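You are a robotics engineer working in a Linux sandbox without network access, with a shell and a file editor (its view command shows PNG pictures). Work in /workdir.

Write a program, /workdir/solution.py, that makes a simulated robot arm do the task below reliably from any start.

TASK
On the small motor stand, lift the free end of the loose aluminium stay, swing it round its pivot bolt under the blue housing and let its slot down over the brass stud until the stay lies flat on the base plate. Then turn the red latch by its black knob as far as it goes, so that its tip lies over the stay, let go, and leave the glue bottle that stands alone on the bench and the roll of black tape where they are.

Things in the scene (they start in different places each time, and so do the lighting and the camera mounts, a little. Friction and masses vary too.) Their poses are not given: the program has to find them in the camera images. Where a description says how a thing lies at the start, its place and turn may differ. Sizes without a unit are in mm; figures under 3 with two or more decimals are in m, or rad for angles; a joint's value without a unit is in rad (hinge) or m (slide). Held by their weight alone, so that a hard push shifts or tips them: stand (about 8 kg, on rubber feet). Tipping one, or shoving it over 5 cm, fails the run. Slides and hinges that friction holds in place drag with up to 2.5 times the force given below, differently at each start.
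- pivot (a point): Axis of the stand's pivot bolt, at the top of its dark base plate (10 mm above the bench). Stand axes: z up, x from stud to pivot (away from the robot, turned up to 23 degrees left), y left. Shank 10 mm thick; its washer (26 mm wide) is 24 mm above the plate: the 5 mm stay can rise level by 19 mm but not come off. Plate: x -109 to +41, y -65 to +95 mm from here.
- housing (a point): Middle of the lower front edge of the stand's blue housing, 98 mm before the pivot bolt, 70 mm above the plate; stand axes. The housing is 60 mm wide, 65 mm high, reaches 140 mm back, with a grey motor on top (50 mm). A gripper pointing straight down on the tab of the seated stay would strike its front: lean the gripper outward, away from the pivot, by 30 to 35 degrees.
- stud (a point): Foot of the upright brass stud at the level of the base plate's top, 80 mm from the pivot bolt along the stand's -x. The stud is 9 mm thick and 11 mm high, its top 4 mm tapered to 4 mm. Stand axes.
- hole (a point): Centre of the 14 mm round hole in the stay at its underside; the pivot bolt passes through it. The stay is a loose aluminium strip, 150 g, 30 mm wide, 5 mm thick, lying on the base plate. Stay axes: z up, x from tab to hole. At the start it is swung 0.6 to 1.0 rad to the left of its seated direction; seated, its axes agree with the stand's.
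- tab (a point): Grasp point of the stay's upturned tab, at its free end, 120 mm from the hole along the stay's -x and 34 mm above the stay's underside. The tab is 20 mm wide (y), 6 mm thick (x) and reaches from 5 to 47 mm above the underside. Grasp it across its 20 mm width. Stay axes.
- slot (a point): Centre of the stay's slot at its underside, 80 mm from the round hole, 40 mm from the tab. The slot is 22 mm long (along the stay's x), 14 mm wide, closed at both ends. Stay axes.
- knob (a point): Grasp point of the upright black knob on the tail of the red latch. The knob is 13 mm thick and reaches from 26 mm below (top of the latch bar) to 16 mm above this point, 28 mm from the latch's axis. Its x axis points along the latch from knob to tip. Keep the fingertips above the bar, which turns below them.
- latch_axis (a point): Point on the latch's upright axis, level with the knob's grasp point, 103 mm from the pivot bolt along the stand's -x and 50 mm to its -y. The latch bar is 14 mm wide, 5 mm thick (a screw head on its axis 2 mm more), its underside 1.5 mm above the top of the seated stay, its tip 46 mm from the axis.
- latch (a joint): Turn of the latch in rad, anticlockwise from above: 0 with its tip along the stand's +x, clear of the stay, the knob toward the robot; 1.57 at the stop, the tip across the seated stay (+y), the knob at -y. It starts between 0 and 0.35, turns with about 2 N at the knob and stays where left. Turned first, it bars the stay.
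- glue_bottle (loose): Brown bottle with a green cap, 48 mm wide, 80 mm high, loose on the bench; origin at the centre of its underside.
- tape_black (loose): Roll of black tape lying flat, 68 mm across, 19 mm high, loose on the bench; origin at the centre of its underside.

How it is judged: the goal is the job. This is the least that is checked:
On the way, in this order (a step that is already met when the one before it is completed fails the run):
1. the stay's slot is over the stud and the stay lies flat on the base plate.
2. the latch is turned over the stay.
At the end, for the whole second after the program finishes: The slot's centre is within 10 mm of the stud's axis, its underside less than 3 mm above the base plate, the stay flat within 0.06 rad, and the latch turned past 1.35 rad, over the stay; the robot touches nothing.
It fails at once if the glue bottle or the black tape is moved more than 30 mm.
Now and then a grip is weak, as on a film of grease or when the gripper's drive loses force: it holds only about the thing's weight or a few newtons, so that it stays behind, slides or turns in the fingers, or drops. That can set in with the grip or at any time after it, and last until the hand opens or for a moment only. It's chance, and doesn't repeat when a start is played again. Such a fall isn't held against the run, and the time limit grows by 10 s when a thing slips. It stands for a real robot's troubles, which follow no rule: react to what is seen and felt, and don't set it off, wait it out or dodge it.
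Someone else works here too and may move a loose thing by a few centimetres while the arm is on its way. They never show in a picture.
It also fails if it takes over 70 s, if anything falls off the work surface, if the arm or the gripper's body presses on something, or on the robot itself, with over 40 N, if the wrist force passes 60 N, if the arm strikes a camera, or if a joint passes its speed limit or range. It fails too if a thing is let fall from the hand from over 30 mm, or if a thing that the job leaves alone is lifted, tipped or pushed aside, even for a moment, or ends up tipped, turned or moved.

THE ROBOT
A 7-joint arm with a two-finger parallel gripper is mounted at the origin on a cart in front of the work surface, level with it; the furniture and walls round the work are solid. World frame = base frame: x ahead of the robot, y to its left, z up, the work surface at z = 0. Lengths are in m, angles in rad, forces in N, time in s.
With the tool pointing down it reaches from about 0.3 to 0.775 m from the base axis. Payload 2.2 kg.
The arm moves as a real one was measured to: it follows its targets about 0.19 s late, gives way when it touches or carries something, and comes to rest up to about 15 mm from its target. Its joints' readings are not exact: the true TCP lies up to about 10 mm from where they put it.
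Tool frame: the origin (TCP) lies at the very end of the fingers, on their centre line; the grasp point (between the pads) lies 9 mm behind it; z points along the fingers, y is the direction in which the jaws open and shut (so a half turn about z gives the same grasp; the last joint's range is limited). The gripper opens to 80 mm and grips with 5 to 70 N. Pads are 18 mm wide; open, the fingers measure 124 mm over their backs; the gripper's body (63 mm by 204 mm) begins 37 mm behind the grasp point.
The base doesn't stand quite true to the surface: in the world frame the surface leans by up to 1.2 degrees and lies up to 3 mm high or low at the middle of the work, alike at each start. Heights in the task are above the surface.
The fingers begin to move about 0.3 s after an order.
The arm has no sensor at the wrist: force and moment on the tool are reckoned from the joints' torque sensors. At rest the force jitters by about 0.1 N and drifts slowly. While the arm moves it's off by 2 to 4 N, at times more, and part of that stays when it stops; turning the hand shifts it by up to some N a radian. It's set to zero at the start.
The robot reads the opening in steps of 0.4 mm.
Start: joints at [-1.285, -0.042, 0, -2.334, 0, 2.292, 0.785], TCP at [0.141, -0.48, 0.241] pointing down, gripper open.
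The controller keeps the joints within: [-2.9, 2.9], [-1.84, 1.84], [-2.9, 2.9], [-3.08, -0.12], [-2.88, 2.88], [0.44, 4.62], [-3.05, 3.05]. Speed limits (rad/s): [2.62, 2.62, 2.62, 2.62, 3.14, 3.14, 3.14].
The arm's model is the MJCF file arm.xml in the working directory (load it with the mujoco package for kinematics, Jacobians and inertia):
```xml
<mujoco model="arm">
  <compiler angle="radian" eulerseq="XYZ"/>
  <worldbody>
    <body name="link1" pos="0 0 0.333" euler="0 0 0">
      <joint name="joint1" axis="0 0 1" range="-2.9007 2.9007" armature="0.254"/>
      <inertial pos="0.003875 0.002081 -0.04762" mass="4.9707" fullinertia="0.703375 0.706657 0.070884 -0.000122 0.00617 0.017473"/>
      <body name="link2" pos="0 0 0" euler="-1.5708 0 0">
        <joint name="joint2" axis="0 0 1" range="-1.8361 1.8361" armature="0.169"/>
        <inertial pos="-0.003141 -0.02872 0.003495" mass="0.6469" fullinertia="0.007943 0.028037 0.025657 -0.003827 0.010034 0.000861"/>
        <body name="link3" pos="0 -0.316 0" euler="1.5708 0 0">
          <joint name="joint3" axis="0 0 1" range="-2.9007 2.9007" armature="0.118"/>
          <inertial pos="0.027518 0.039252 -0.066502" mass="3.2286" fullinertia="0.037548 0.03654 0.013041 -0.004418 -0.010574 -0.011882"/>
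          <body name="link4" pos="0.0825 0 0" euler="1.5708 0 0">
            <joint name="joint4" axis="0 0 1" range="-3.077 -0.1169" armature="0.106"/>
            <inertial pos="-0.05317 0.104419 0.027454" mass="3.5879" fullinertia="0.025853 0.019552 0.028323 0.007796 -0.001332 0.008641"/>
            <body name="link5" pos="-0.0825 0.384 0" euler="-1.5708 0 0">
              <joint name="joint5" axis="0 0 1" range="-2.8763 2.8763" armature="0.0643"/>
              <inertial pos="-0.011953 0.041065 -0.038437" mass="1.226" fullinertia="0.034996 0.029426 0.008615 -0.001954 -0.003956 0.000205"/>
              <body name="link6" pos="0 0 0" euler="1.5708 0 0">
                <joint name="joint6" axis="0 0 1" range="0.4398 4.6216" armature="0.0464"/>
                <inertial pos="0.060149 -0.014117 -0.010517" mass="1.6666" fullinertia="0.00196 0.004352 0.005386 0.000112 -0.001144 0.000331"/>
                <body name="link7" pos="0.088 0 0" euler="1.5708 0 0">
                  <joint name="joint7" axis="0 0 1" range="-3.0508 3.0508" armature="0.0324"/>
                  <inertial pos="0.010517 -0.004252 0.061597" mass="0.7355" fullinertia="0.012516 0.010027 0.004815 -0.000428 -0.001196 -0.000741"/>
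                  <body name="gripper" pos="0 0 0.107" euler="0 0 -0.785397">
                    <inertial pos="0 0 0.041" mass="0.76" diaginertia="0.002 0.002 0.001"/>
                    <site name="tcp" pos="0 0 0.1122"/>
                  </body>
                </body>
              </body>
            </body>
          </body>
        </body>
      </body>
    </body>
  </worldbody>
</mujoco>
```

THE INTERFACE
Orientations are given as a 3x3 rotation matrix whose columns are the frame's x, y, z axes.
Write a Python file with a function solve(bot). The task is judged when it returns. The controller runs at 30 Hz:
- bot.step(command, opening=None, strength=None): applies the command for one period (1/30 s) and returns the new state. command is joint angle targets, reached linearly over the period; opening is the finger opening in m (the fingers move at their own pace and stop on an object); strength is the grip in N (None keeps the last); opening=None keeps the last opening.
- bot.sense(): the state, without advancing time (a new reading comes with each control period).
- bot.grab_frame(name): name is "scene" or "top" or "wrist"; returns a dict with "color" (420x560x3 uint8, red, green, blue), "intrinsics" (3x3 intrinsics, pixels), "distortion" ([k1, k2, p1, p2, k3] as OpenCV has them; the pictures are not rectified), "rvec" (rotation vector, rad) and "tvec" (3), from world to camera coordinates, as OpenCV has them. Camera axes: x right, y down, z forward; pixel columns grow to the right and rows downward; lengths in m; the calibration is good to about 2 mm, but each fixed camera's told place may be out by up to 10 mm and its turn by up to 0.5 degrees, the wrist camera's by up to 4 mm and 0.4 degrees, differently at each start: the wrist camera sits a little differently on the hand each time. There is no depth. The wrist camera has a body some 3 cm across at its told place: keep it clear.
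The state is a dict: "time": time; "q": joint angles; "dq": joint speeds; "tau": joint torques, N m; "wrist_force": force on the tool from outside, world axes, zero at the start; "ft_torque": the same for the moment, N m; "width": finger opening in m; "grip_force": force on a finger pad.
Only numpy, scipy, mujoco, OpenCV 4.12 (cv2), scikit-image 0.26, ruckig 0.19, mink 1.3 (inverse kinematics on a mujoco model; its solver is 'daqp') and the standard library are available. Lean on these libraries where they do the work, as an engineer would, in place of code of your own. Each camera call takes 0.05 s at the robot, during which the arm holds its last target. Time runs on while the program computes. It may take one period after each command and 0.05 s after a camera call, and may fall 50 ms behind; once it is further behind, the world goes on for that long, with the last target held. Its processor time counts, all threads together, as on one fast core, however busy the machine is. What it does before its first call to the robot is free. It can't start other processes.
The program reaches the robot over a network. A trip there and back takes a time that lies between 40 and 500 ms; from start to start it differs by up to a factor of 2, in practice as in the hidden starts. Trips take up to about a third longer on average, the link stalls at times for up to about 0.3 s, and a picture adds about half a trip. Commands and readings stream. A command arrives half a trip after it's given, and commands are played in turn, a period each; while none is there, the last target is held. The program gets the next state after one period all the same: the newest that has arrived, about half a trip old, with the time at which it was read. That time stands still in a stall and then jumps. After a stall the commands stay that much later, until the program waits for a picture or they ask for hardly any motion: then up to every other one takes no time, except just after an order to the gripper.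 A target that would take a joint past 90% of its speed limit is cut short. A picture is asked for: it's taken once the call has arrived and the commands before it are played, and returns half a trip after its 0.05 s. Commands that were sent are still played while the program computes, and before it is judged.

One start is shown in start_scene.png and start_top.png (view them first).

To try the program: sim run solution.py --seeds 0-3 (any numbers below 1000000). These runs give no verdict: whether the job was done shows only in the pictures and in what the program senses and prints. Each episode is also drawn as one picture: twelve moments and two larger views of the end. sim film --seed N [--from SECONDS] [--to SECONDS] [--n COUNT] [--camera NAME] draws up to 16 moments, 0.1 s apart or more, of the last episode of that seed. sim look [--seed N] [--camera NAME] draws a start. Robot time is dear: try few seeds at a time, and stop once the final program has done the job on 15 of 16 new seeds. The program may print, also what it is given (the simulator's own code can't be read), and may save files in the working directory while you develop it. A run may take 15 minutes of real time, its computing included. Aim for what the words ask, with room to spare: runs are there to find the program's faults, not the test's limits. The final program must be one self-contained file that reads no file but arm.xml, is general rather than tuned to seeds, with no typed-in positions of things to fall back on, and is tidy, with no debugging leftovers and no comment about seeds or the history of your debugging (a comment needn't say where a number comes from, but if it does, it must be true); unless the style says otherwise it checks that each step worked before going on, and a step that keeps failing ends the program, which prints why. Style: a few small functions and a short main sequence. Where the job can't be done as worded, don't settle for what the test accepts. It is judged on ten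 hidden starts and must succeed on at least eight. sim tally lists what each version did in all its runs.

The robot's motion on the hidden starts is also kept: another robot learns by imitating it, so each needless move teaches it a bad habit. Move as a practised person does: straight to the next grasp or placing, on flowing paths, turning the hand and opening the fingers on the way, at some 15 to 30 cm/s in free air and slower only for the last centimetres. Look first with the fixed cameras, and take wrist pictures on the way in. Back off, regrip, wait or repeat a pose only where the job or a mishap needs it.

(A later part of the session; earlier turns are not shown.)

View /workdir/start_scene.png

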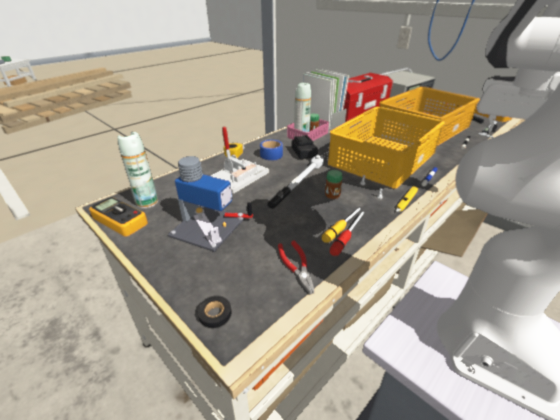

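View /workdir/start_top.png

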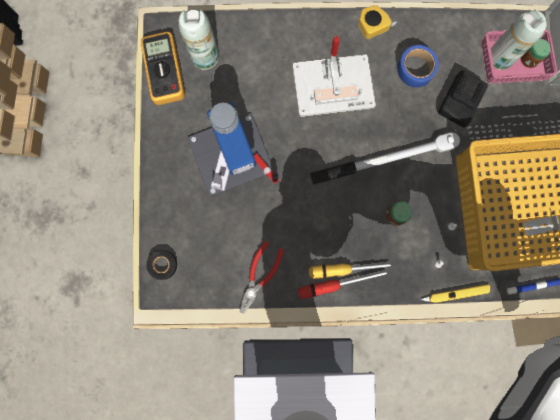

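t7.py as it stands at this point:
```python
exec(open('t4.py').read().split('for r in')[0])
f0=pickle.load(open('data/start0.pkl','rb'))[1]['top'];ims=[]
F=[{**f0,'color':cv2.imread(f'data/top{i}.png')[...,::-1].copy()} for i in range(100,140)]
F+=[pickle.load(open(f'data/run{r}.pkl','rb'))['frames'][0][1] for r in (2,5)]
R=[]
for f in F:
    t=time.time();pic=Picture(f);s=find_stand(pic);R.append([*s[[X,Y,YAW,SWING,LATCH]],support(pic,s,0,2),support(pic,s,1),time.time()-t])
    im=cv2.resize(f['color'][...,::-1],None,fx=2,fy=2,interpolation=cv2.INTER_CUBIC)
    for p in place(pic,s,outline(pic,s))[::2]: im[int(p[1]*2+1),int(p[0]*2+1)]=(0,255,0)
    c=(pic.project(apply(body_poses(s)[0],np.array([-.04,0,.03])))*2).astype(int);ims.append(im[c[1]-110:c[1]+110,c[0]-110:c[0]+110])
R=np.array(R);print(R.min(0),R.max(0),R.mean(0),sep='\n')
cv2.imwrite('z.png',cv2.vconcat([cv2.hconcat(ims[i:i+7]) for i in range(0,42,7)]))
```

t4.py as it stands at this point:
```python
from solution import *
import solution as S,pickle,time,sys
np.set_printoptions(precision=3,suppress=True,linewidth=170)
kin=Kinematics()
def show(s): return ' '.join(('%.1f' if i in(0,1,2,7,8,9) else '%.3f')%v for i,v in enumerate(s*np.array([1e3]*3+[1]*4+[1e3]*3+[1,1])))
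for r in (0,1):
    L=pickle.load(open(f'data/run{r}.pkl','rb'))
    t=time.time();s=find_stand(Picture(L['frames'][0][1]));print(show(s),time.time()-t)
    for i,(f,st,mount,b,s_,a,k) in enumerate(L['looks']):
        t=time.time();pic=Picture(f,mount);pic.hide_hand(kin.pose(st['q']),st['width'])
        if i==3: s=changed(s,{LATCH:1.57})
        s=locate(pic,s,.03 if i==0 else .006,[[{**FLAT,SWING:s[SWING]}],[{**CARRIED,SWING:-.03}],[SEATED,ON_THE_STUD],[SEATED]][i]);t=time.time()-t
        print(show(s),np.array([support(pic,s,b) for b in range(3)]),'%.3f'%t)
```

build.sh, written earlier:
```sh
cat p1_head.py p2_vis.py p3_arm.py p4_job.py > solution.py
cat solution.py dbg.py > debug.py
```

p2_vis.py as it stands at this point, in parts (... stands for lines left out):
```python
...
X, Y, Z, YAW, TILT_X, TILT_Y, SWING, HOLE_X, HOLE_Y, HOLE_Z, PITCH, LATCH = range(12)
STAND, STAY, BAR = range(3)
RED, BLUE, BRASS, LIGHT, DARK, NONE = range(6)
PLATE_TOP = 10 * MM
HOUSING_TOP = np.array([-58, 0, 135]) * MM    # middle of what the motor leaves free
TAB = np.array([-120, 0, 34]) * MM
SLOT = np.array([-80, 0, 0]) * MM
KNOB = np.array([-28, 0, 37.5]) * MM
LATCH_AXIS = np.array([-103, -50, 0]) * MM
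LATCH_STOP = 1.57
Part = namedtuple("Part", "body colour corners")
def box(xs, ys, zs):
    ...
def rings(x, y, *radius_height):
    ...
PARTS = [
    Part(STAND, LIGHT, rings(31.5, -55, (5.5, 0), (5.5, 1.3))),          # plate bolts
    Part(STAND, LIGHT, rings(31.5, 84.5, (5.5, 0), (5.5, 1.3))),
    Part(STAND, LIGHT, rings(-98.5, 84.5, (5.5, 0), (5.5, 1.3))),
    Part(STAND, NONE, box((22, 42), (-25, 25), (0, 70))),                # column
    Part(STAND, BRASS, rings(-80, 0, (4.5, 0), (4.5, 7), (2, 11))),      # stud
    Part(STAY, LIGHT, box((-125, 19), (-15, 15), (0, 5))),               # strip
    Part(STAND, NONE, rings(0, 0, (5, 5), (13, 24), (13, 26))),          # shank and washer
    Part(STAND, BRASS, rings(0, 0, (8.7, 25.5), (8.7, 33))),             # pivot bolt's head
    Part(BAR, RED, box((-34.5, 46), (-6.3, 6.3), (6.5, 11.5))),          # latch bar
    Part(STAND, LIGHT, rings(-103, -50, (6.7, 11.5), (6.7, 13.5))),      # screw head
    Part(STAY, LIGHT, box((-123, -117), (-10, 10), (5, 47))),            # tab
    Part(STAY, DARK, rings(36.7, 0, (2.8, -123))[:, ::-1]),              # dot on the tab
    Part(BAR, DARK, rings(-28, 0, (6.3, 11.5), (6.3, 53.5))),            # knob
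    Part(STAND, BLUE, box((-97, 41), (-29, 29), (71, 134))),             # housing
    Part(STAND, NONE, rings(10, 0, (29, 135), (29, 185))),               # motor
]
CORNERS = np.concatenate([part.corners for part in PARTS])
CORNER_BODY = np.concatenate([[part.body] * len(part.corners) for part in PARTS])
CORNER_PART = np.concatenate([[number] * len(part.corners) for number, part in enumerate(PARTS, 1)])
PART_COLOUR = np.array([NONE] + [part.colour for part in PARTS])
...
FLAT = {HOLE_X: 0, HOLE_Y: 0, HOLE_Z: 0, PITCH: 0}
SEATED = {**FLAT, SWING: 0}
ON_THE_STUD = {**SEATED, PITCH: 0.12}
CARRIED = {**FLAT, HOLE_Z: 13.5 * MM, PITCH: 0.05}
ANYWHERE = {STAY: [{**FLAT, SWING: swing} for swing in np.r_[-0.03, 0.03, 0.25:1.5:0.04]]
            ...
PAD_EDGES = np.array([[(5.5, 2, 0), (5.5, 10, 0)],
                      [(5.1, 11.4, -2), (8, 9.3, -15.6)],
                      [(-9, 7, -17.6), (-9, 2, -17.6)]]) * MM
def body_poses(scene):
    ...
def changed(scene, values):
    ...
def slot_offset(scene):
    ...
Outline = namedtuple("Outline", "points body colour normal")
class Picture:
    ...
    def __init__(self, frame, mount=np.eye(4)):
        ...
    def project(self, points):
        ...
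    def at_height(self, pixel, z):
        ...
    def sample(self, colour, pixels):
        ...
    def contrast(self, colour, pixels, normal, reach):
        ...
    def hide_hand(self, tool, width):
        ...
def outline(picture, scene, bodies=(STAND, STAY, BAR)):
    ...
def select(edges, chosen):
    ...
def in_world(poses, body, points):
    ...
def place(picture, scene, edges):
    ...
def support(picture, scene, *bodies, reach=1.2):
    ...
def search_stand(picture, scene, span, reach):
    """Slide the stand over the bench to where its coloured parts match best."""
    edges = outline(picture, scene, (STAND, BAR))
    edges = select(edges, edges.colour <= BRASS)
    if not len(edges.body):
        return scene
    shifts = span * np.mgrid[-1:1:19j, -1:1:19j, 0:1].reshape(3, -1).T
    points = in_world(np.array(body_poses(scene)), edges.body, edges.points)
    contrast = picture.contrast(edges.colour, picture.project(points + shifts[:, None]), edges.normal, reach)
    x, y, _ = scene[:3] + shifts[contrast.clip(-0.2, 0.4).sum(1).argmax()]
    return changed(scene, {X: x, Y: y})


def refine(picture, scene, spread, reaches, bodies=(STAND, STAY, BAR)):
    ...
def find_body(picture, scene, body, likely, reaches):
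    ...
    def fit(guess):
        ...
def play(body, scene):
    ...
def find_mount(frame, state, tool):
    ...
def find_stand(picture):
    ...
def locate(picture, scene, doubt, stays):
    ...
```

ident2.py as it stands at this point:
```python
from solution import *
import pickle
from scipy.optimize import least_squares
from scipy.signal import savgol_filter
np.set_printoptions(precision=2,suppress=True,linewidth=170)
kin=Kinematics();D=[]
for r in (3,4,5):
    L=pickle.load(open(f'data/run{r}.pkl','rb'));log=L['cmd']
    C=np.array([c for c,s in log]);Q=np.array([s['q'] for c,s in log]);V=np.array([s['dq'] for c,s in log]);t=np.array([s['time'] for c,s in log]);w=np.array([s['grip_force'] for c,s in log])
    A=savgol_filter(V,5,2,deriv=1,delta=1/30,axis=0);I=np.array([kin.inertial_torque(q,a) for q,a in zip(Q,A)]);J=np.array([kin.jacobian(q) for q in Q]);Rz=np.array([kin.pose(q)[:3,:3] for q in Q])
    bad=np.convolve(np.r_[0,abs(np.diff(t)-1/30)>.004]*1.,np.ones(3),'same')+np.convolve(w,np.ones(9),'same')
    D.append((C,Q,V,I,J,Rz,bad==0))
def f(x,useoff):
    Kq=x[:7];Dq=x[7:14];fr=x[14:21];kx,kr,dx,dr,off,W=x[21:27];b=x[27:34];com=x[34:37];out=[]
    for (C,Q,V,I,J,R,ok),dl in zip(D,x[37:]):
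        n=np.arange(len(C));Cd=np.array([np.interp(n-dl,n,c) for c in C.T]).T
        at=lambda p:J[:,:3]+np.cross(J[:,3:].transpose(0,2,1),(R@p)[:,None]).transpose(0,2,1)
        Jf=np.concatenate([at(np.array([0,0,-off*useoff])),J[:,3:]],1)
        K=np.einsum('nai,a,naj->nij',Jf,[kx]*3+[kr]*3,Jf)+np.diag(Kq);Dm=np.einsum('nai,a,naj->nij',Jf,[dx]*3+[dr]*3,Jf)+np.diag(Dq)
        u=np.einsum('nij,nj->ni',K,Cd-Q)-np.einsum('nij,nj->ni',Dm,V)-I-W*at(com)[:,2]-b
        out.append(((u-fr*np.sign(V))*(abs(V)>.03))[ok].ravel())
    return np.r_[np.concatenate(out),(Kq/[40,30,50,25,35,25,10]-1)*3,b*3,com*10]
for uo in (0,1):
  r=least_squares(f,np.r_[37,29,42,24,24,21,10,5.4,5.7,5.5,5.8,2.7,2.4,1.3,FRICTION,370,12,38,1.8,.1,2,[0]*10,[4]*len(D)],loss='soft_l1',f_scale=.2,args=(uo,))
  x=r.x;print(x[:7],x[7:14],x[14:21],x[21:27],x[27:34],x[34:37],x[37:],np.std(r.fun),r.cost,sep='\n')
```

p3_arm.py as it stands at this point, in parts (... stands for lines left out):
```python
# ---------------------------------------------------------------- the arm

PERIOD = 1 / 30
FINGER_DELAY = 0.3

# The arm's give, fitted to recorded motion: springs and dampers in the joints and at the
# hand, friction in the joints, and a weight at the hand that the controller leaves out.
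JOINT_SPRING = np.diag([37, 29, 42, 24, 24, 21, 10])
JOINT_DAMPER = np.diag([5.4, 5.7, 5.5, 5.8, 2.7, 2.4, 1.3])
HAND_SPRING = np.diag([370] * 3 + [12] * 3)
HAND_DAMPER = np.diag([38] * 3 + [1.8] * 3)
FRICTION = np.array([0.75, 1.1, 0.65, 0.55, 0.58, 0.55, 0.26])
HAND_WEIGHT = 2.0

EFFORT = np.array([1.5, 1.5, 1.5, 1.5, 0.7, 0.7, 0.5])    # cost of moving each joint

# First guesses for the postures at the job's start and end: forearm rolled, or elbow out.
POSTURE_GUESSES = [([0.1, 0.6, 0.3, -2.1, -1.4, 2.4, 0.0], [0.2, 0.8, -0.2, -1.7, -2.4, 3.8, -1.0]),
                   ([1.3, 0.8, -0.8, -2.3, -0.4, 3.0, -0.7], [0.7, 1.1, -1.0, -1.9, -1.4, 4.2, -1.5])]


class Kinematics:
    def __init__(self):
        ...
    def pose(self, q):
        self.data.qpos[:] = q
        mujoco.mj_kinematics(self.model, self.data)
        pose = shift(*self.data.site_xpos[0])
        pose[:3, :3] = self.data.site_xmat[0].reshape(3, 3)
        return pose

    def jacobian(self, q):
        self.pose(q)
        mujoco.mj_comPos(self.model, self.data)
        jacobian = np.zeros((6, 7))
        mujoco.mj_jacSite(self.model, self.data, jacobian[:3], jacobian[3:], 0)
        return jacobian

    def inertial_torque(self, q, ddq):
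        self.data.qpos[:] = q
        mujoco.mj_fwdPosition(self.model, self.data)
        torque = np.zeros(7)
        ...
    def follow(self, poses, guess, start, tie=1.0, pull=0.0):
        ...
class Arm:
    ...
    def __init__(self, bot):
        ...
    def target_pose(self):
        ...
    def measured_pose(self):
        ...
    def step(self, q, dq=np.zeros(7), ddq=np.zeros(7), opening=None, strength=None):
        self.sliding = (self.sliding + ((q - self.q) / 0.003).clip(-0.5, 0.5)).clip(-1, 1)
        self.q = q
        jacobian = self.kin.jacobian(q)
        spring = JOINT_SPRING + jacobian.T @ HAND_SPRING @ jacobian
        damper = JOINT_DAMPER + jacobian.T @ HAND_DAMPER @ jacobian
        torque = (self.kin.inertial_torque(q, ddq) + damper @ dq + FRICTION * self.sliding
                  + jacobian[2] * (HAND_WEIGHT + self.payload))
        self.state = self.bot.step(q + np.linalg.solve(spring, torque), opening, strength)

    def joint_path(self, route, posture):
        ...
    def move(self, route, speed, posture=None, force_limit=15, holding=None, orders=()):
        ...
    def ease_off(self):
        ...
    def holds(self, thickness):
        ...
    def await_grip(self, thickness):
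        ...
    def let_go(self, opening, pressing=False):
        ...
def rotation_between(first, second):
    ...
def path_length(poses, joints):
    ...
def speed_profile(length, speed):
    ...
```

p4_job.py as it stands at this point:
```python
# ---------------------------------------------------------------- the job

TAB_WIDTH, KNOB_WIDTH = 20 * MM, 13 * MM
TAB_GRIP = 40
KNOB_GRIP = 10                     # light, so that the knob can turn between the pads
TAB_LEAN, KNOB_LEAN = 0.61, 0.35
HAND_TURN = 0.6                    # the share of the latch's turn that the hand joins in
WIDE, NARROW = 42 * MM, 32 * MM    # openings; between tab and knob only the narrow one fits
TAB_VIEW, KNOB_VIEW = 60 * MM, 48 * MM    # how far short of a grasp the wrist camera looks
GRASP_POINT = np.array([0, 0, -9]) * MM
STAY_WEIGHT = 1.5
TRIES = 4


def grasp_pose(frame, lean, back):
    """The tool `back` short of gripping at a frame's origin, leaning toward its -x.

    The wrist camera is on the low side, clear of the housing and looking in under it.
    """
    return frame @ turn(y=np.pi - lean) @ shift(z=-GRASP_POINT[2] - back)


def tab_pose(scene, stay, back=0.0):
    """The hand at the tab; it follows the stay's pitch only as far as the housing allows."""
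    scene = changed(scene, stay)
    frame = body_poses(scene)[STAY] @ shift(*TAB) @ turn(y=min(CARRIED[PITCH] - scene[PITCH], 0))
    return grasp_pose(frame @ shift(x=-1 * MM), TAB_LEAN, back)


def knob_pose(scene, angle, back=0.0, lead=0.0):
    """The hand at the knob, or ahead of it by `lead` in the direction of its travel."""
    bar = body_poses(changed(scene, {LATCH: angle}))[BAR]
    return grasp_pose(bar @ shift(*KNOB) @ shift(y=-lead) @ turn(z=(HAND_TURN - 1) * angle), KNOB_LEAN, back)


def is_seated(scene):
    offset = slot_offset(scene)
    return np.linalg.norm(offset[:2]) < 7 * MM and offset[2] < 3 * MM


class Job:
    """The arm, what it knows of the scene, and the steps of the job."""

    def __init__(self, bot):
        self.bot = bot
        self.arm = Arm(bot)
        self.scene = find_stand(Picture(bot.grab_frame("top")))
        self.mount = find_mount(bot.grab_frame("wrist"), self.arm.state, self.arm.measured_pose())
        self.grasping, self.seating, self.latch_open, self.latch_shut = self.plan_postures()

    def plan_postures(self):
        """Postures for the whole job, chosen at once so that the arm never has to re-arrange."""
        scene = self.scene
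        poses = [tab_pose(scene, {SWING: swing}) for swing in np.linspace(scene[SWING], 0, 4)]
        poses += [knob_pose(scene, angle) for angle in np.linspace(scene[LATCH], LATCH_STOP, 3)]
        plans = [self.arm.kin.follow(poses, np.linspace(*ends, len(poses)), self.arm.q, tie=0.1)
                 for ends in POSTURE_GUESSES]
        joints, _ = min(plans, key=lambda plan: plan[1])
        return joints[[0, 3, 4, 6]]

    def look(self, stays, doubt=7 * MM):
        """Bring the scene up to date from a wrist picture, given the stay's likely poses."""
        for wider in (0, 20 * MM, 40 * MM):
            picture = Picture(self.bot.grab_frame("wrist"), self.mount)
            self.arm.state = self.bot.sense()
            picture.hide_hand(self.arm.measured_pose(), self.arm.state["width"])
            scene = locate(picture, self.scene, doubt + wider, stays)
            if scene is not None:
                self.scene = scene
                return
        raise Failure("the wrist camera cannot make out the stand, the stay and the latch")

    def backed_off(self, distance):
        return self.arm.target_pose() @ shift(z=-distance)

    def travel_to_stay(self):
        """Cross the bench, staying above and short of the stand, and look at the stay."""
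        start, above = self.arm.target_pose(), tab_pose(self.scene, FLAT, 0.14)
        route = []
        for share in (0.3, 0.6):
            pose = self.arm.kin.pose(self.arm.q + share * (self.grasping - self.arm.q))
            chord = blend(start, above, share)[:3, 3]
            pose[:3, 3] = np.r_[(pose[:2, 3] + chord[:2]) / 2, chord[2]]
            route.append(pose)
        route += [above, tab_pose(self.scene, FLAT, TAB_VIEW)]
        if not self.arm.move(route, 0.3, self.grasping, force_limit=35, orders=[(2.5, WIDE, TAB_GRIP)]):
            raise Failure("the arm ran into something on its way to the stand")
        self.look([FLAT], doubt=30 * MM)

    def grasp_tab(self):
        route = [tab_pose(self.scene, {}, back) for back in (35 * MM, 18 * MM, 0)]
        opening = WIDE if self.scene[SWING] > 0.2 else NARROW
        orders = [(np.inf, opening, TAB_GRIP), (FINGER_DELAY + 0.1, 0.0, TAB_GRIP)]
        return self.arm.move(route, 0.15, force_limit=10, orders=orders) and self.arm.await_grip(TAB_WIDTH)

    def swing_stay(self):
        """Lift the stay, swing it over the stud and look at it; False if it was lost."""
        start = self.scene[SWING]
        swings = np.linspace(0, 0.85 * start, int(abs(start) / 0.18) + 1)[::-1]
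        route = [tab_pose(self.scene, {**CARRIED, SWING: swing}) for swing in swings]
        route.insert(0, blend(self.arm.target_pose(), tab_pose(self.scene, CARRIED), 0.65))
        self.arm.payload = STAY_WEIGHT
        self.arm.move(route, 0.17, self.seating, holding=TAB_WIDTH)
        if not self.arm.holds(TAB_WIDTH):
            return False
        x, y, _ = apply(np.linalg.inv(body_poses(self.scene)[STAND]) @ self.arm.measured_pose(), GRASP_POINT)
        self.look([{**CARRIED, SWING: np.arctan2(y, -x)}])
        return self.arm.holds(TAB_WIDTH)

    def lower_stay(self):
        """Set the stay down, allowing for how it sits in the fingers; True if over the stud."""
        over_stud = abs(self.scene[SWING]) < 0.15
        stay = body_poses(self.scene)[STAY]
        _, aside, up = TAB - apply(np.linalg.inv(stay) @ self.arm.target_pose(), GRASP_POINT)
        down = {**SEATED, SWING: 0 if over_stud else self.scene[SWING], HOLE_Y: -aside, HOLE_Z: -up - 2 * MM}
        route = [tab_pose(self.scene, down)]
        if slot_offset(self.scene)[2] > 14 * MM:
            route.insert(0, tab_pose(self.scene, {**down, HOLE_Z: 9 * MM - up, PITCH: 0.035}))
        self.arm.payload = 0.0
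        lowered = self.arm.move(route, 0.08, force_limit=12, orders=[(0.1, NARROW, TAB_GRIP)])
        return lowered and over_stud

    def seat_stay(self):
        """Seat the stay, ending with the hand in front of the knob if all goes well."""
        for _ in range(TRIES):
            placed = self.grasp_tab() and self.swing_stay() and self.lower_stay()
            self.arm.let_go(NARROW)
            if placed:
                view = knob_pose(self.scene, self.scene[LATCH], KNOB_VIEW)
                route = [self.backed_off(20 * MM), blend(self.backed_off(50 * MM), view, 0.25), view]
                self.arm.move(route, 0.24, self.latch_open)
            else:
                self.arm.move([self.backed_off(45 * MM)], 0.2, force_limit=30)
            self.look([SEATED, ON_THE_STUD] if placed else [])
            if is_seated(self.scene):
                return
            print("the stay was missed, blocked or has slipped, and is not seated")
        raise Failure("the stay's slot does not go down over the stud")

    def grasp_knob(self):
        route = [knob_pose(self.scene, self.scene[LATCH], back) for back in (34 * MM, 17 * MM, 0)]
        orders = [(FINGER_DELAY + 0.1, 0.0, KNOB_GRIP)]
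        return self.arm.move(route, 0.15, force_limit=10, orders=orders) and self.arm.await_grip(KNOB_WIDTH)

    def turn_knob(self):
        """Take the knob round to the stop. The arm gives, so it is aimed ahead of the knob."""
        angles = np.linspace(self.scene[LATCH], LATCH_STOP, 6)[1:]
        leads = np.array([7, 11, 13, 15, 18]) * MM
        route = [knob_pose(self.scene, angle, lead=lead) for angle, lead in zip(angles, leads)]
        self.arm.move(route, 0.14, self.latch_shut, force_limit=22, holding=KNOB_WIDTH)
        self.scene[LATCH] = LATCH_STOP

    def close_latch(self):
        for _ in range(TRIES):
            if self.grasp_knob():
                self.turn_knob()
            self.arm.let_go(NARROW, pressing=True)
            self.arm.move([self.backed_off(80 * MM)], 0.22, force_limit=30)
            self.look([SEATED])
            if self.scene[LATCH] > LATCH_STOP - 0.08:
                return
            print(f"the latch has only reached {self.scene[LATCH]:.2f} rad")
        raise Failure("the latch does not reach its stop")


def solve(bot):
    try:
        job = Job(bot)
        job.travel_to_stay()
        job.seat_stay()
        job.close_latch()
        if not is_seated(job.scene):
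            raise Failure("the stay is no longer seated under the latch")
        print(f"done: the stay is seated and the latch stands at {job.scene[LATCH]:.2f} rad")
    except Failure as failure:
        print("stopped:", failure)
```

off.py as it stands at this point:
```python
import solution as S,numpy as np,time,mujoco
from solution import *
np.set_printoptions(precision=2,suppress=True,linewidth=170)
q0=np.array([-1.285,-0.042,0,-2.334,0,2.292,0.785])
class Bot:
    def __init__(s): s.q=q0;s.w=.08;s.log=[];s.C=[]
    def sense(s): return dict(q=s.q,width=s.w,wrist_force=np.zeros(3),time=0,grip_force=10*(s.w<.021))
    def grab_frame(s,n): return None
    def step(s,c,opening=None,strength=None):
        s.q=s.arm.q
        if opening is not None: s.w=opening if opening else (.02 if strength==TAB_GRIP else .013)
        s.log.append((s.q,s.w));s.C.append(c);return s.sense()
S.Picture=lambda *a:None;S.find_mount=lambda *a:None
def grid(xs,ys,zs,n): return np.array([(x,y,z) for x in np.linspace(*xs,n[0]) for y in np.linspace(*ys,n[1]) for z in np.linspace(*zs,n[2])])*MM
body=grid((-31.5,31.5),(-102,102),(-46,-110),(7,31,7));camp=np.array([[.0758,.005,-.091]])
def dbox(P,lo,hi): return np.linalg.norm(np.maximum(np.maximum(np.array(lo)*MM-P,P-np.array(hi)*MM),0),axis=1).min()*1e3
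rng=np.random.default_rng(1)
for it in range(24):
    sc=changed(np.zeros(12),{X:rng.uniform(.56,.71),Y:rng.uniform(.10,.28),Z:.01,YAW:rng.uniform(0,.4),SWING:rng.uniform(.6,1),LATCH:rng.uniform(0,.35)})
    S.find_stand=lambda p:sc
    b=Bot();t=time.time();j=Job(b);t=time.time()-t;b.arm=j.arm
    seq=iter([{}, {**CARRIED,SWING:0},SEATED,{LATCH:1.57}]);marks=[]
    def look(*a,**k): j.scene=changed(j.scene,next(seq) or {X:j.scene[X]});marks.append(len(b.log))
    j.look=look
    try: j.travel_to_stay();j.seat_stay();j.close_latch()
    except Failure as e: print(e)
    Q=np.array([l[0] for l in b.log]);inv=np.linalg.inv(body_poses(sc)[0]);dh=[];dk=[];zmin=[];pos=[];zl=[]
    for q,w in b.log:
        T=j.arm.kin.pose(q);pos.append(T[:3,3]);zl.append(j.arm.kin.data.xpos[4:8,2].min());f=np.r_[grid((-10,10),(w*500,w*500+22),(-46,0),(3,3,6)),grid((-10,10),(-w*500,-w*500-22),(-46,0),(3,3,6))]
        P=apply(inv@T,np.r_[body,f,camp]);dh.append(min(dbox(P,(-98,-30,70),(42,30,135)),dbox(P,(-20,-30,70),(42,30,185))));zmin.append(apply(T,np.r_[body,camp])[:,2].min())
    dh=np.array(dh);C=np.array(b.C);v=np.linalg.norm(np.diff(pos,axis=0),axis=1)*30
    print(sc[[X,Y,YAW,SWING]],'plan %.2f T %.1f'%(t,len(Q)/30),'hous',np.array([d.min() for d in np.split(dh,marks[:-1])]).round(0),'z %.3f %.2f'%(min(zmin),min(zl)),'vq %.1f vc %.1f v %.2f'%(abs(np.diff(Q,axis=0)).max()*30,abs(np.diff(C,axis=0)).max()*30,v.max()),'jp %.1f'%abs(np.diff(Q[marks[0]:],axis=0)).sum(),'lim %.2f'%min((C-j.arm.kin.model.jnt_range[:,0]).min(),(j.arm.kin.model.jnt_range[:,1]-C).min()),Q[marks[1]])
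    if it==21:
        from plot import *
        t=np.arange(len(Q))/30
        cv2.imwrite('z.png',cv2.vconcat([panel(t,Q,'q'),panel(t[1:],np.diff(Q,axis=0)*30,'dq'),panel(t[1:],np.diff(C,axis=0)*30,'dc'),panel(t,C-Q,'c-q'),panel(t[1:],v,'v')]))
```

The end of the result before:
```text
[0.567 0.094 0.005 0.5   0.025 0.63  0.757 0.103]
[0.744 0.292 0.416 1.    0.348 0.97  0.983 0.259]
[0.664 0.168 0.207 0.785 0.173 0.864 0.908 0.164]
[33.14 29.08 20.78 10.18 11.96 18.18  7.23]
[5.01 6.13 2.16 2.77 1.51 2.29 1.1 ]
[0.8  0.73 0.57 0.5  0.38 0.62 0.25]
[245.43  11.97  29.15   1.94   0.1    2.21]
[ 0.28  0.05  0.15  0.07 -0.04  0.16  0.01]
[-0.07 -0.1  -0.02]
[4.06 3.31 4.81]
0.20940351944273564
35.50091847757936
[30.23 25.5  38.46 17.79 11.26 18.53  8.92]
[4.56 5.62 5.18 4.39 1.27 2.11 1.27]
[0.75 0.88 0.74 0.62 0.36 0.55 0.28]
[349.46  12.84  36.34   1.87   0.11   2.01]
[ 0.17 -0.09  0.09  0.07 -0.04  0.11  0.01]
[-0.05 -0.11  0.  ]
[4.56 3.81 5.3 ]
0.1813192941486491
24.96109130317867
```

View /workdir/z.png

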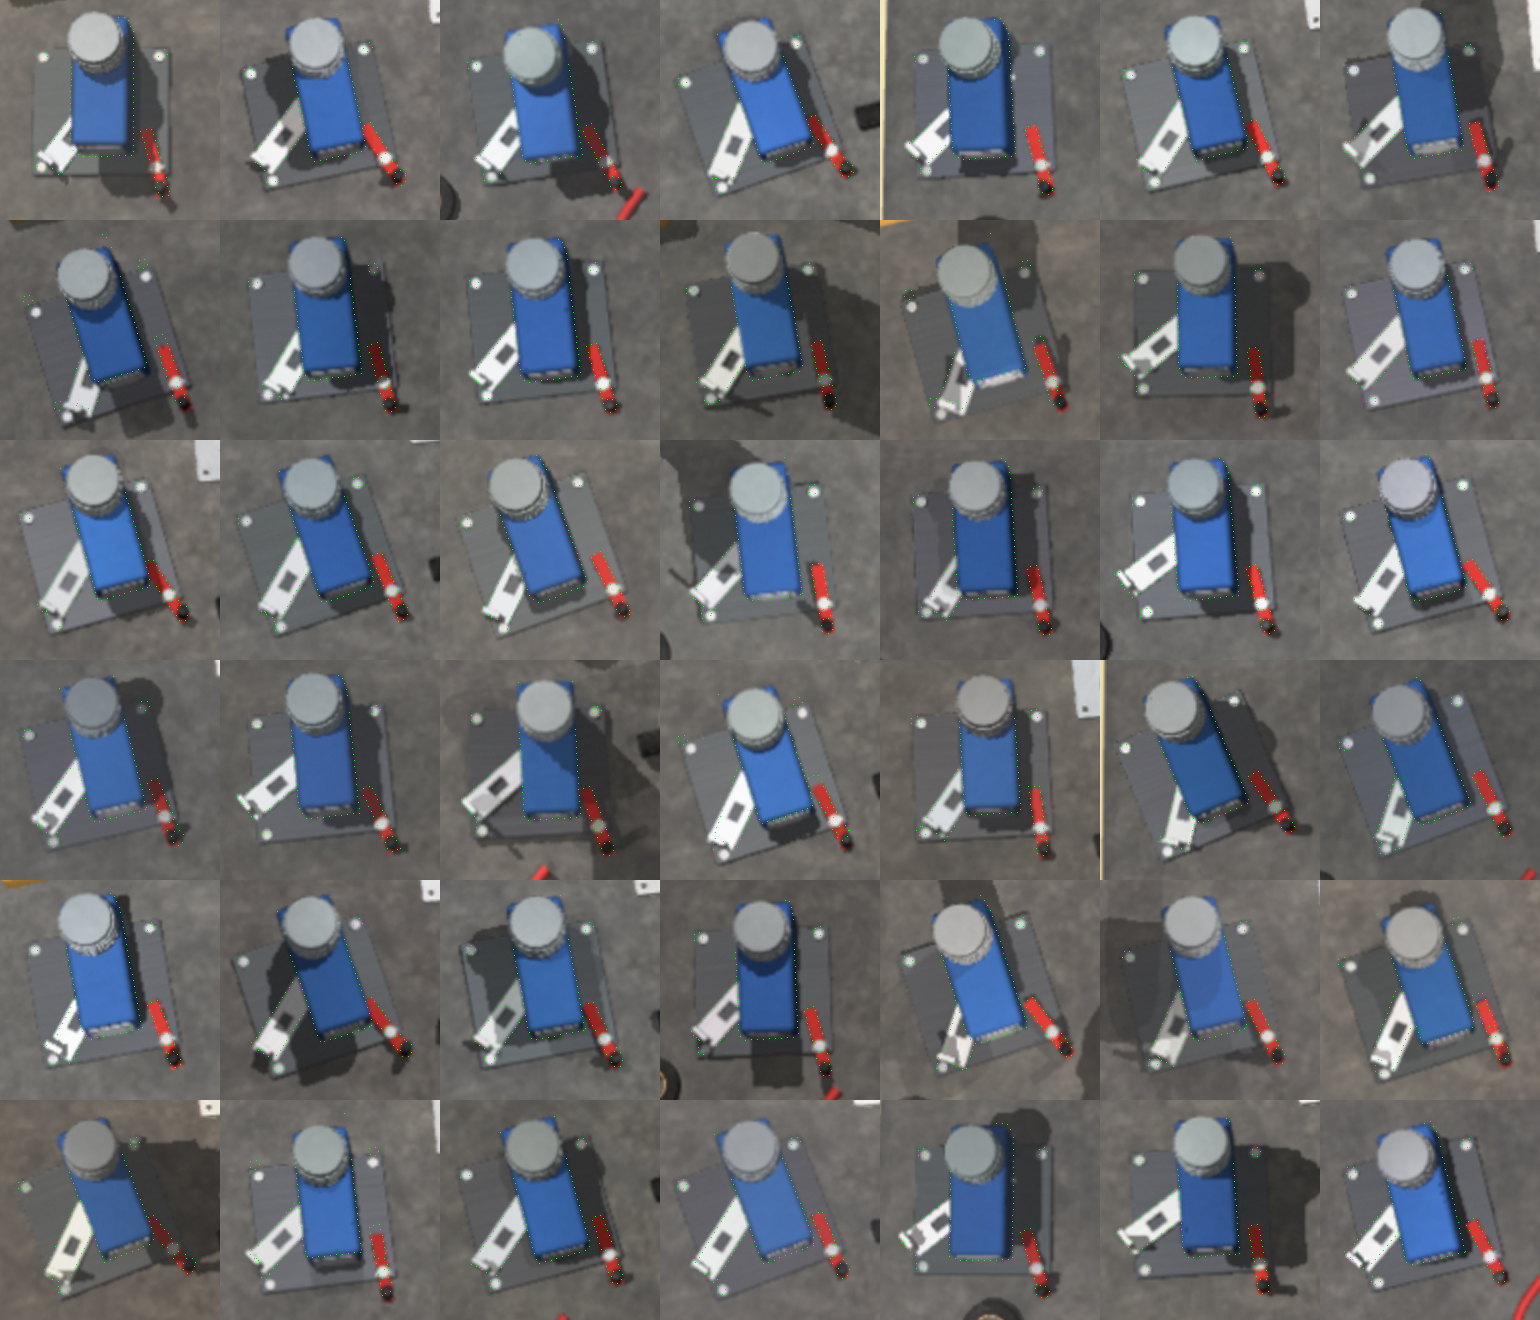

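```bash
cd /workdir; python - <<'E'
s=open('p2_vis.py').read()
s=s.replace("    edges = select(edges, edges.colour <= BRASS)\n","").replace("to where its coloured parts match best","to where it matches best")
open('p2_vis.py','w').write(s)
s=open('ident2.py').read()
s=s.replace("for r in (3,4,5):\n    L=pickle.load(open(f'data/run{r}.pkl','rb'));log=L['cmd']","for log in [pickle.load(open(f'data/run{r}.pkl','rb'))['cmd'] for r in (3,4,5)]+[pickle.load(open('data/probe1.pkl','rb'))[0],pickle.load(open('data/probe0.pkl','rb'))[0][:215]]:")
s=s.replace("-off*useoff","-.1122").replace("b*3,com*10","b*(3 if useoff else 300),com*3")
open('ident2.py','w').write(s)
E
sh build.sh; python t7.py; python ident2.py; python t4.py
```

View /workdir/z.png

```text
[0.566 0.094 0.006 0.55  0.025 0.661 0.756 0.108]
[0.741 0.292 0.415 1.    0.351 0.975 0.982 0.149]
[0.663 0.168 0.21  0.794 0.172 0.886 0.911 0.123]
[28.75 23.41 33.32 19.14 13.97 19.31  7.83]
[4.54 5.39 4.56 4.8  1.66 2.27 1.11]
[0.66 0.82 0.63 0.64 0.37 0.56 0.23]
[364.79  10.22  39.96   1.53   0.1    2.14]
[ 0. -0.  0.  0. -0.  0. -0.]
[-0.05 -0.06 -0.07]
[4.48 3.73 5.23 3.74 4.51]
0.14662543428411914
33.000751444234396
[31.1  23.54 34.38 18.65 15.12 18.27  8.82]
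[4.69 5.39 4.78 4.59 1.78 2.07 1.27]
[0.74 0.83 0.64 0.64 0.41 0.55 0.26]
[360.89  11.62  39.16   1.73   0.12   1.96]
[ 0.14 -0.12  0.05  0.1  -0.02  0.07  0.  ]
[-0.06 -0.09 -0.08]
[4.5  3.75 5.25 3.74 4.51]
0.14392894500598802
31.008504917985416
630.4 238.2 10.0 0.386 0.000 0.000 0.850 0.0 0.0 0.0 0.000 0.188 0.11649370193481445
646.3 220.6 12.5 0.391 -0.006 0.001 0.843 1.1 1.2 -0.0 -0.007 0.208 [0.984 0.957 1.   ] 0.068
642.7 224.0 10.8 0.394 -0.003 0.000 -0.032 -0.3 0.5 13.6 0.041 0.190 [0.957 0.745 0.971] 0.130
641.0 223.1 11.5 0.384 -0.013 -0.003 -0.048 -0.3 1.6 0.0 -0.003 0.198 [0.99  0.799 0.904] 0.092
639.0 219.7 10.5 0.385 -0.018 -0.000 -0.041 -0.3 0.4 0.0 -0.007 1.563 [0.963 0.672 0.903] 0.127
633.1 152.9 10.0 0.006 0.000 0.000 0.700 0.0 0.0 0.0 0.000 0.185 0.1510453224182129
633.2 146.6 13.4 0.017 -0.005 0.001 0.716 0.6 0.8 0.0 -0.004 0.227 [0.961 0.956 0.978] 0.127
631.3 149.7 11.5 0.019 -0.003 -0.001 -0.040 -0.6 0.1 13.8 0.040 0.188 [0.992 0.823 0.981] 0.229
629.9 150.1 10.8 0.021 -0.006 -0.002 -0.019 0.5 -0.1 -0.0 -0.002 0.186 [0.854 0.858 0.962] 0.096
627.1 147.3 13.2 0.012 -0.012 0.001 -0.064 0.2 0.4 0.0 0.014 1.430 [0.917 0.786 0.868] 0.078
```

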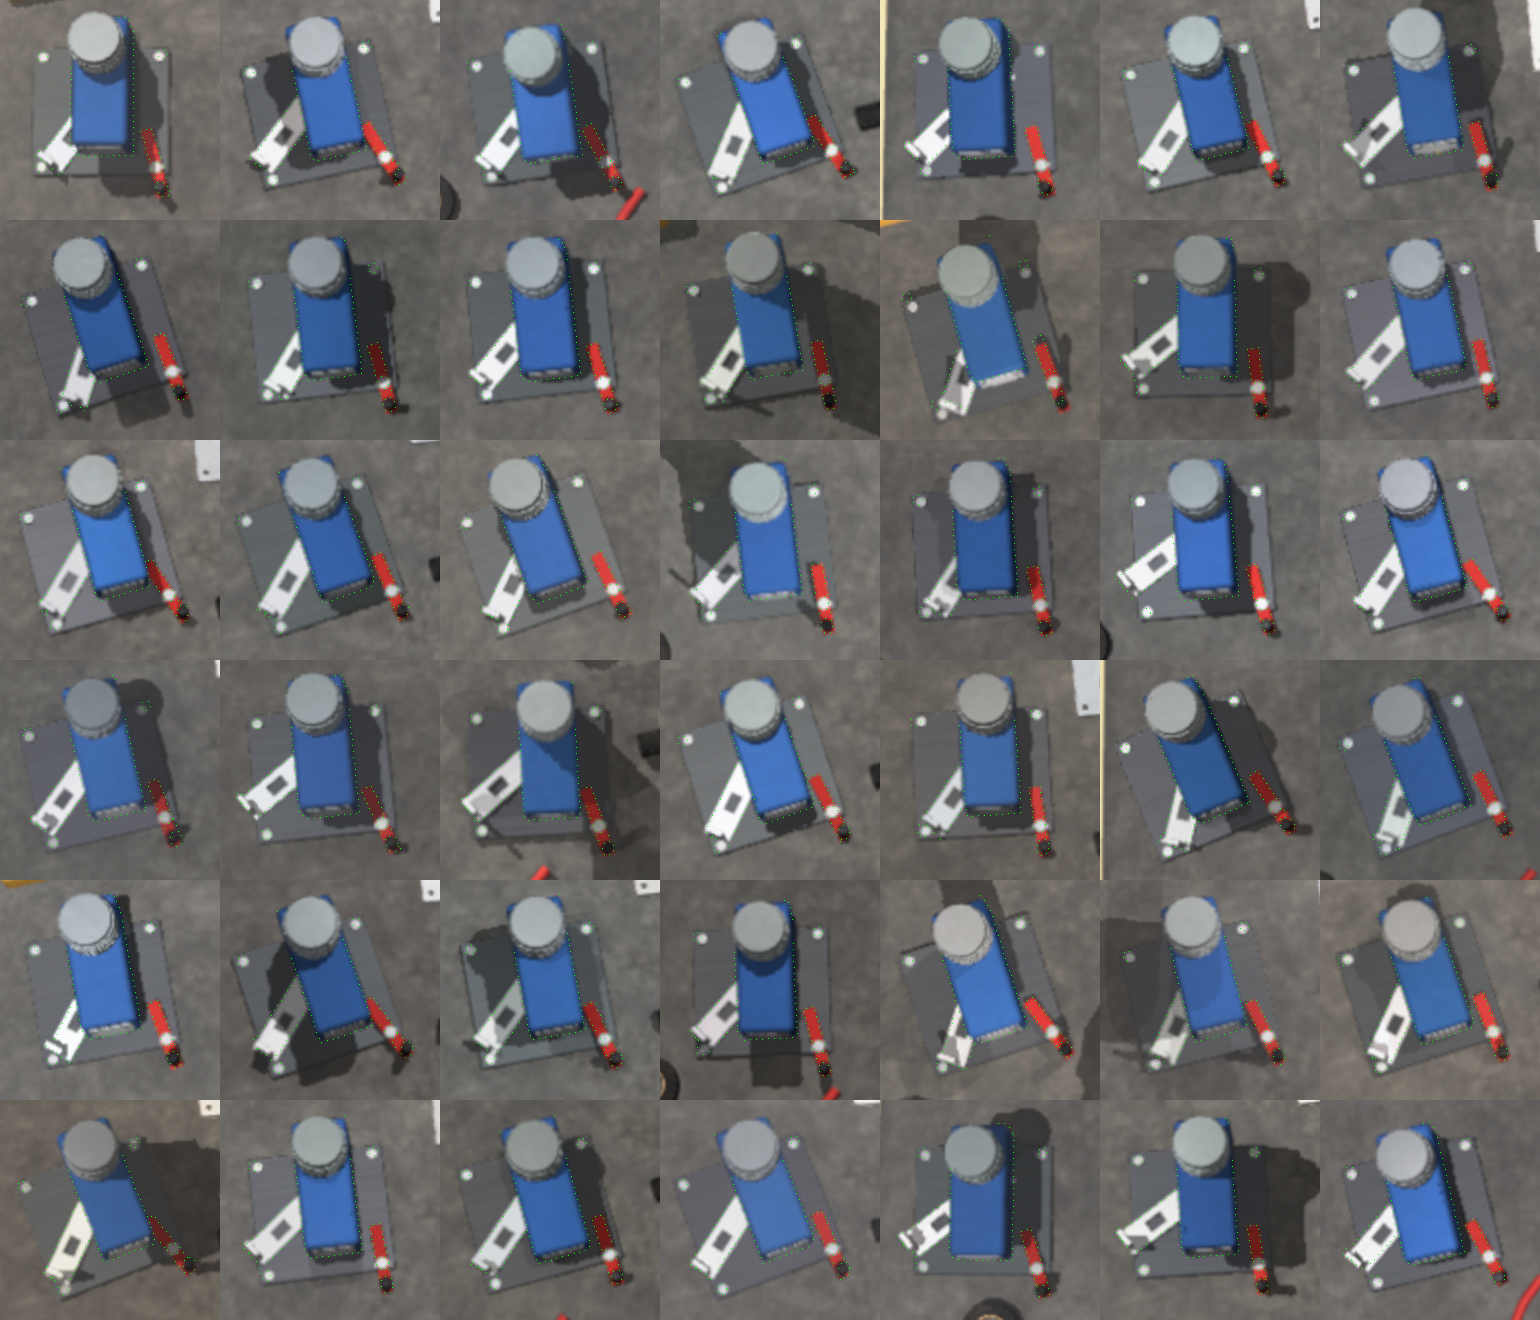

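```bash
cd /workdir; python - <<'E'
s=open('p3_arm.py').read()
a=s.index('# The arm\'s give');b=s.index('EFFORT =')
s=s[:a]+'''# The arm's give, fitted to recorded motion: springs and dampers in the joints and at the
# flange, friction in the joints, and a weight on the hand that the controller leaves out.
JOINT_SPRING = np.diag([31, 25, 35, 20, 16, 19, 8.5])
JOINT_DAMPER = np.diag([4.7, 5.4, 4.8, 4.9, 1.9, 2.2, 1.2])
FLANGE_SPRING = np.diag([365] * 3 + [11] * 3)
FLANGE_DAMPER = np.diag([39] * 3 + [1.6] * 3)
FRICTION = np.array([0.7, 0.9, 0.64, 0.62, 0.42, 0.55, 0.25])
HAND_WEIGHT, HAND_WEIGHT_AT = 2.1, np.array([-50, -60, -70]) * MM
FLANGE = np.array([0, 0, -112.2]) * MM

'''+s[b:]
s=s.replace('''    def jacobian(self, q):
        self.pose(q)
        mujoco.mj_comPos(self.model, self.data)
        jacobian = np.zeros((6, 7))
        mujoco.mj_jacSite(self.model, self.data, jacobian[:3], jacobian[3:], 0)
''','''    def jacobian(self, q, point=np.zeros(3)):
        """The Jacobian of a point given in tool axes."""
        point = apply(self.pose(q), point)
        mujoco.mj_comPos(self.model, self.data)
        jacobian = np.zeros((6, 7))
        mujoco.mj_jac(self.model, self.data, jacobian[:3], jacobian[3:], point, self.model.site_bodyid[0])
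''')
a=s.index('        jacobian = self.kin.jacobian(q)\n');b=s.index('        self.state = self.bot.step')
s=s[:a]+'''        flange = self.kin.jacobian(q, FLANGE)
        spring = JOINT_SPRING + flange.T @ FLANGE_SPRING @ flange
        damper = JOINT_DAMPER + flange.T @ FLANGE_DAMPER @ flange
        torque = (self.kin.inertial_torque(q, ddq) + damper @ dq + FRICTION * self.sliding
                  + HAND_WEIGHT * self.kin.jacobian(q, HAND_WEIGHT_AT)[2]
                  + self.payload * self.kin.jacobian(q)[2])
'''+s[b:]
open('p3_arm.py','w').write(s)
s=open('p4_job.py').read()
s=s.replace("HOLE_Z: 9 * MM - up, PITCH: 0.035","HOLE_Z: 10.5 * MM - up, PITCH: 0.04").replace("orders=[(0.1, NARROW","orders=[(0.22, NARROW")
open('p4_job.py','w').write(s)
E
sh build.sh; sed -i 's/uniform(.56,.71)/choice([.55,.65,.755])/; s/uniform(.10,.28)/choice([.08,.3])/; s/YAW:rng.uniform(0,.4)/YAW:rng.choice([0,.42])/; s/SWING:rng.uniform(.6,1)/SWING:rng.choice([.55,1.,1.25])/; s/range(24)/range(36)/' off.py; OMP_NUM_THREADS=1 python off.py | sort; sim run debug.py --seeds 2,4,5,6
```

```text
[0.55 0.08 0.42 1.25] plan 0.06 T 13.1 hous [45. 10. 14. 14.] z 0.054 0.18 vq 1.3 vc 1.6 v 0.30 jp 11.4 lim 0.26 [ 0.95  1.04 -1.1  -2.58 -0.93  4.31 -1.47]
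[0.55 0.3  0.   1.  ] plan 0.05 T 13.7 hous [39. 10. 14. 14.] z 0.054 0.21 vq 1.5 vc 2.2 v 0.32 jp 10.9 lim 0.51 [ 0.13  0.45  0.44 -2.32 -1.83  2.69 -0.14]
[0.65 0.3  0.42 1.25] plan 0.05 T 14.3 hous [60. 10. 14. 14.] z 0.054 0.19 vq 1.4 vc 1.7 v 0.32 jp 11.8 lim 0.26 [ 1.02  0.81 -0.81 -2.14 -1.09  3.68 -1.03]
[0.76 0.08 0.   1.25] plan 0.05 T 14.7 hous [47. 10. 14. 15.] z 0.054 0.21 vq 1.2 vc 2.2 v 0.32 jp 13.0 lim 0.27 [ 0.04  0.67 -0.06 -1.91 -1.72  3.18 -0.62]
[0.76 0.3  0.   0.55] plan 0.05 T 8.3 hous [43. 10.] z 0.054 0.21 vq 1.0 vc 1.8 v 0.31 jp 3.2 lim 0.55 [ 0.69  0.77 -0.33 -1.86 -0.72  3.08 -1.13]
a pose of the hand is out of reach
a pose of the hand is out of reach
seed 2: ran (17.83 s, 0.39 s of it while the program computed)
  peaks (forces smoothed over 0.04 s; joint_speed as a share of its limit): {'wrist_N': 14.33, 'joint_speed': 0.46}
  printed:
    5.0 look 664.3 98.0 15.0 0.043 0.000 -0.003 0.979 0.9 0.4 -0.0 -0.010 0.124 slot [36.3 66.8 -0.8] trk [-0.8 -0.4  1.1] cpu 0.08 
    8.5 look 660.7 100.8 12.0 0.043 0.002 -0.003 -0.014 1.4 -0.1 12.7 0.065 0.097 slot [ 1.5 -1.2 17.9] trk [-1.2  0.7 -0.2] cpu 0.13 
    11.6 look 659.9 101.1 10.8 0.044 0.001 0.000 -0.006 0.3 -1.0 -0.0 -0.002 0.102 slot [ 0.3 -1.4 -0.2] trk [-0.5 -0.2 -0.5] cpu 0.09 
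    16.4 look 655.1 96.6 12.9 0.040 -0.015 0.008 0.001 -0.0 -3.0 -0.0 -0.011 1.571 slot [-0.  -3.  -0.9] trk [-0.   0.6 -1.8] cpu 0.08 
    done: the stay is seated and the latch stands at 1.57 rad
    log 7
seed 4: ran (22.32 s, 0.33 s of it while the program computed)
  peaks (forces smoothed over 0.04 s; joint_speed as a share of its limit): {'wrist_N': 12.66, 'joint_speed': 0.37}
  printed:
    5.0 look 651.0 108.9 13.8 0.049 -0.008 0.001 0.938 0.6 0.7 -0.0 -0.006 0.303 slot [33.3 65.2 -0.5] trk [2.2 0.9 0.2] cpu 0.07 
    7.6 move cut 0.00039 [ 4.0634  5.4687 -2.5266]
    9.4 look 649.4 109.2 12.6 0.051 -0.005 -0.008 0.830 1.6 0.7 0.0 -0.023 0.335 slot [27.6 59.7 -1.9] trk [-0.8 -0.3 -0.9] cpu 0.32 
    the stay was missed, blocked or has slipped, and is not seated
    13.2 look 647.7 109.5 9.5 0.052 -0.008 -0.004 -0.013 -0.9 0.3 15.2 0.057 0.302 slot [-0.7 -0.7 19.8] trk [-1.3 -0.7 -0.8] cpu 0.09 
    16.1 look 647.5 110.3 8.9 0.050 -0.008 -0.013 -0.012 0.7 1.5 0.0 0.004 0.302 slot [0.7 0.6 0.3] trk [-0.8  0.3  0. ] cpu 0.10 
    20.9 look 642.4 108.5 10.2 0.049 -0.014 -0.007 -0.015 0.2 -2.1 -0.0 0.009 1.573 slot [ 0.3 -3.3  0.7] trk [-0.2  1.  -1.5] cpu 0.15 
    done: the stay is seated and the latch stands at 1.57 rad
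    log 9
seed 5: ran (18.12 s, 0.47 s of it while the program computed)
  peaks (forces smoothed over 0.04 s; joint_speed as a share of its limit): {'wrist_N': 14.03, 'joint_speed': 0.46}
  printed:
    5.1 look 627.1 174.3 14.1 0.126 -0.003 -0.001 0.989 0.8 0.8 0.0 -0.005 0.007 slot [36.8 67.7 -0.4] trk [-0.7 -0.7  1.2] cpu 0.08 
    8.6 look 623.9 177.4 10.9 0.123 0.003 -0.001 -0.018 1.2 -0.3 12.6 0.069 0.007 slot [ 1.4 -1.7 18.2] trk [-1.2  0.8  0.3] cpu 0.13 
    11.6 look 623.0 177.6 10.9 0.123 0.001 -0.008 -0.013 0.5 -0.8 0.0 0.003 0.007 slot [ 0.5 -1.8  0.2] trk [-0.5 -0.5 -0.7] cpu 0.10 
    16.6 look 618.3 177.0 11.7 0.130 -0.003 -0.002 -0.149 -0.5 -0.1 -0.0 0.069 1.578 slot [  0.6 -12.    5.5] trk [ 0.1 -0.4 -1.4] cpu 0.22 
    stopped: the stay is no longer seated under the latch
    log 8
seed 6: ran (17.59 s, 0.35 s of it while the program computed)
  peaks (forces smoothed over 0.04 s; joint_speed as a share of its limit): {'wrist_N': 13.98, 'joint_speed': 0.46}
  printed:
    5.1 look 621.9 186.9 13.6 0.162 -0.003 0.000 0.879 0.4 0.8 -0.0 -0.005 0.259 slot [29.4 62.4 -0.4] trk [-0.5 -0.5  1.3] cpu 0.07 
    8.4 look 619.4 190.0 11.1 0.163 -0.001 -0.000 -0.022 1.4 -0.0 12.5 0.073 0.235 slot [ 1.6 -1.8 18.3] trk [-1.   0.4  0.7] cpu 0.14 
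    11.4 look 618.6 190.9 10.7 0.165 -0.001 -0.009 -0.013 1.1 -0.9 -0.0 0.004 0.234 slot [ 1.1 -1.9  0.4] trk [-0.5 -0.3 -0.6] cpu 0.13 
    16.2 look 614.6 187.1 12.7 0.158 -0.012 -0.003 -0.020 0.3 -3.1 -0.0 0.003 1.574 slot [ 0.3 -4.7  0.2] trk [ 0.1 -0.3 -1.5] cpu 0.10 
    done: the stay is seated and the latch stands at 1.57 rad
    log 6
seed 2 drawn, picture: /workdir/pics/film_13_2.png
seed 4 drawn, picture: /workdir/pics/film_13_4.png
seed 5 drawn, picture: /workdir/pics/film_13_5.png
seed 6 drawn, picture: /workdir/pics/film_13_6.png
4 run
Traceback (most recent call last):
  File "/workdir/off.py", line 31, in <module>
    dh=np.array(dh);C=np.array(b.C);v=np.linalg.norm(np.diff(pos,axis=0),axis=1)*30
                                      ~~~~~~~~~~~~~~^^^^^^^^^^^^^^^^^^^^^^^^^^^^
numpy.exceptions.AxisError: axis 1 is out of bounds for array of dimension 1
```

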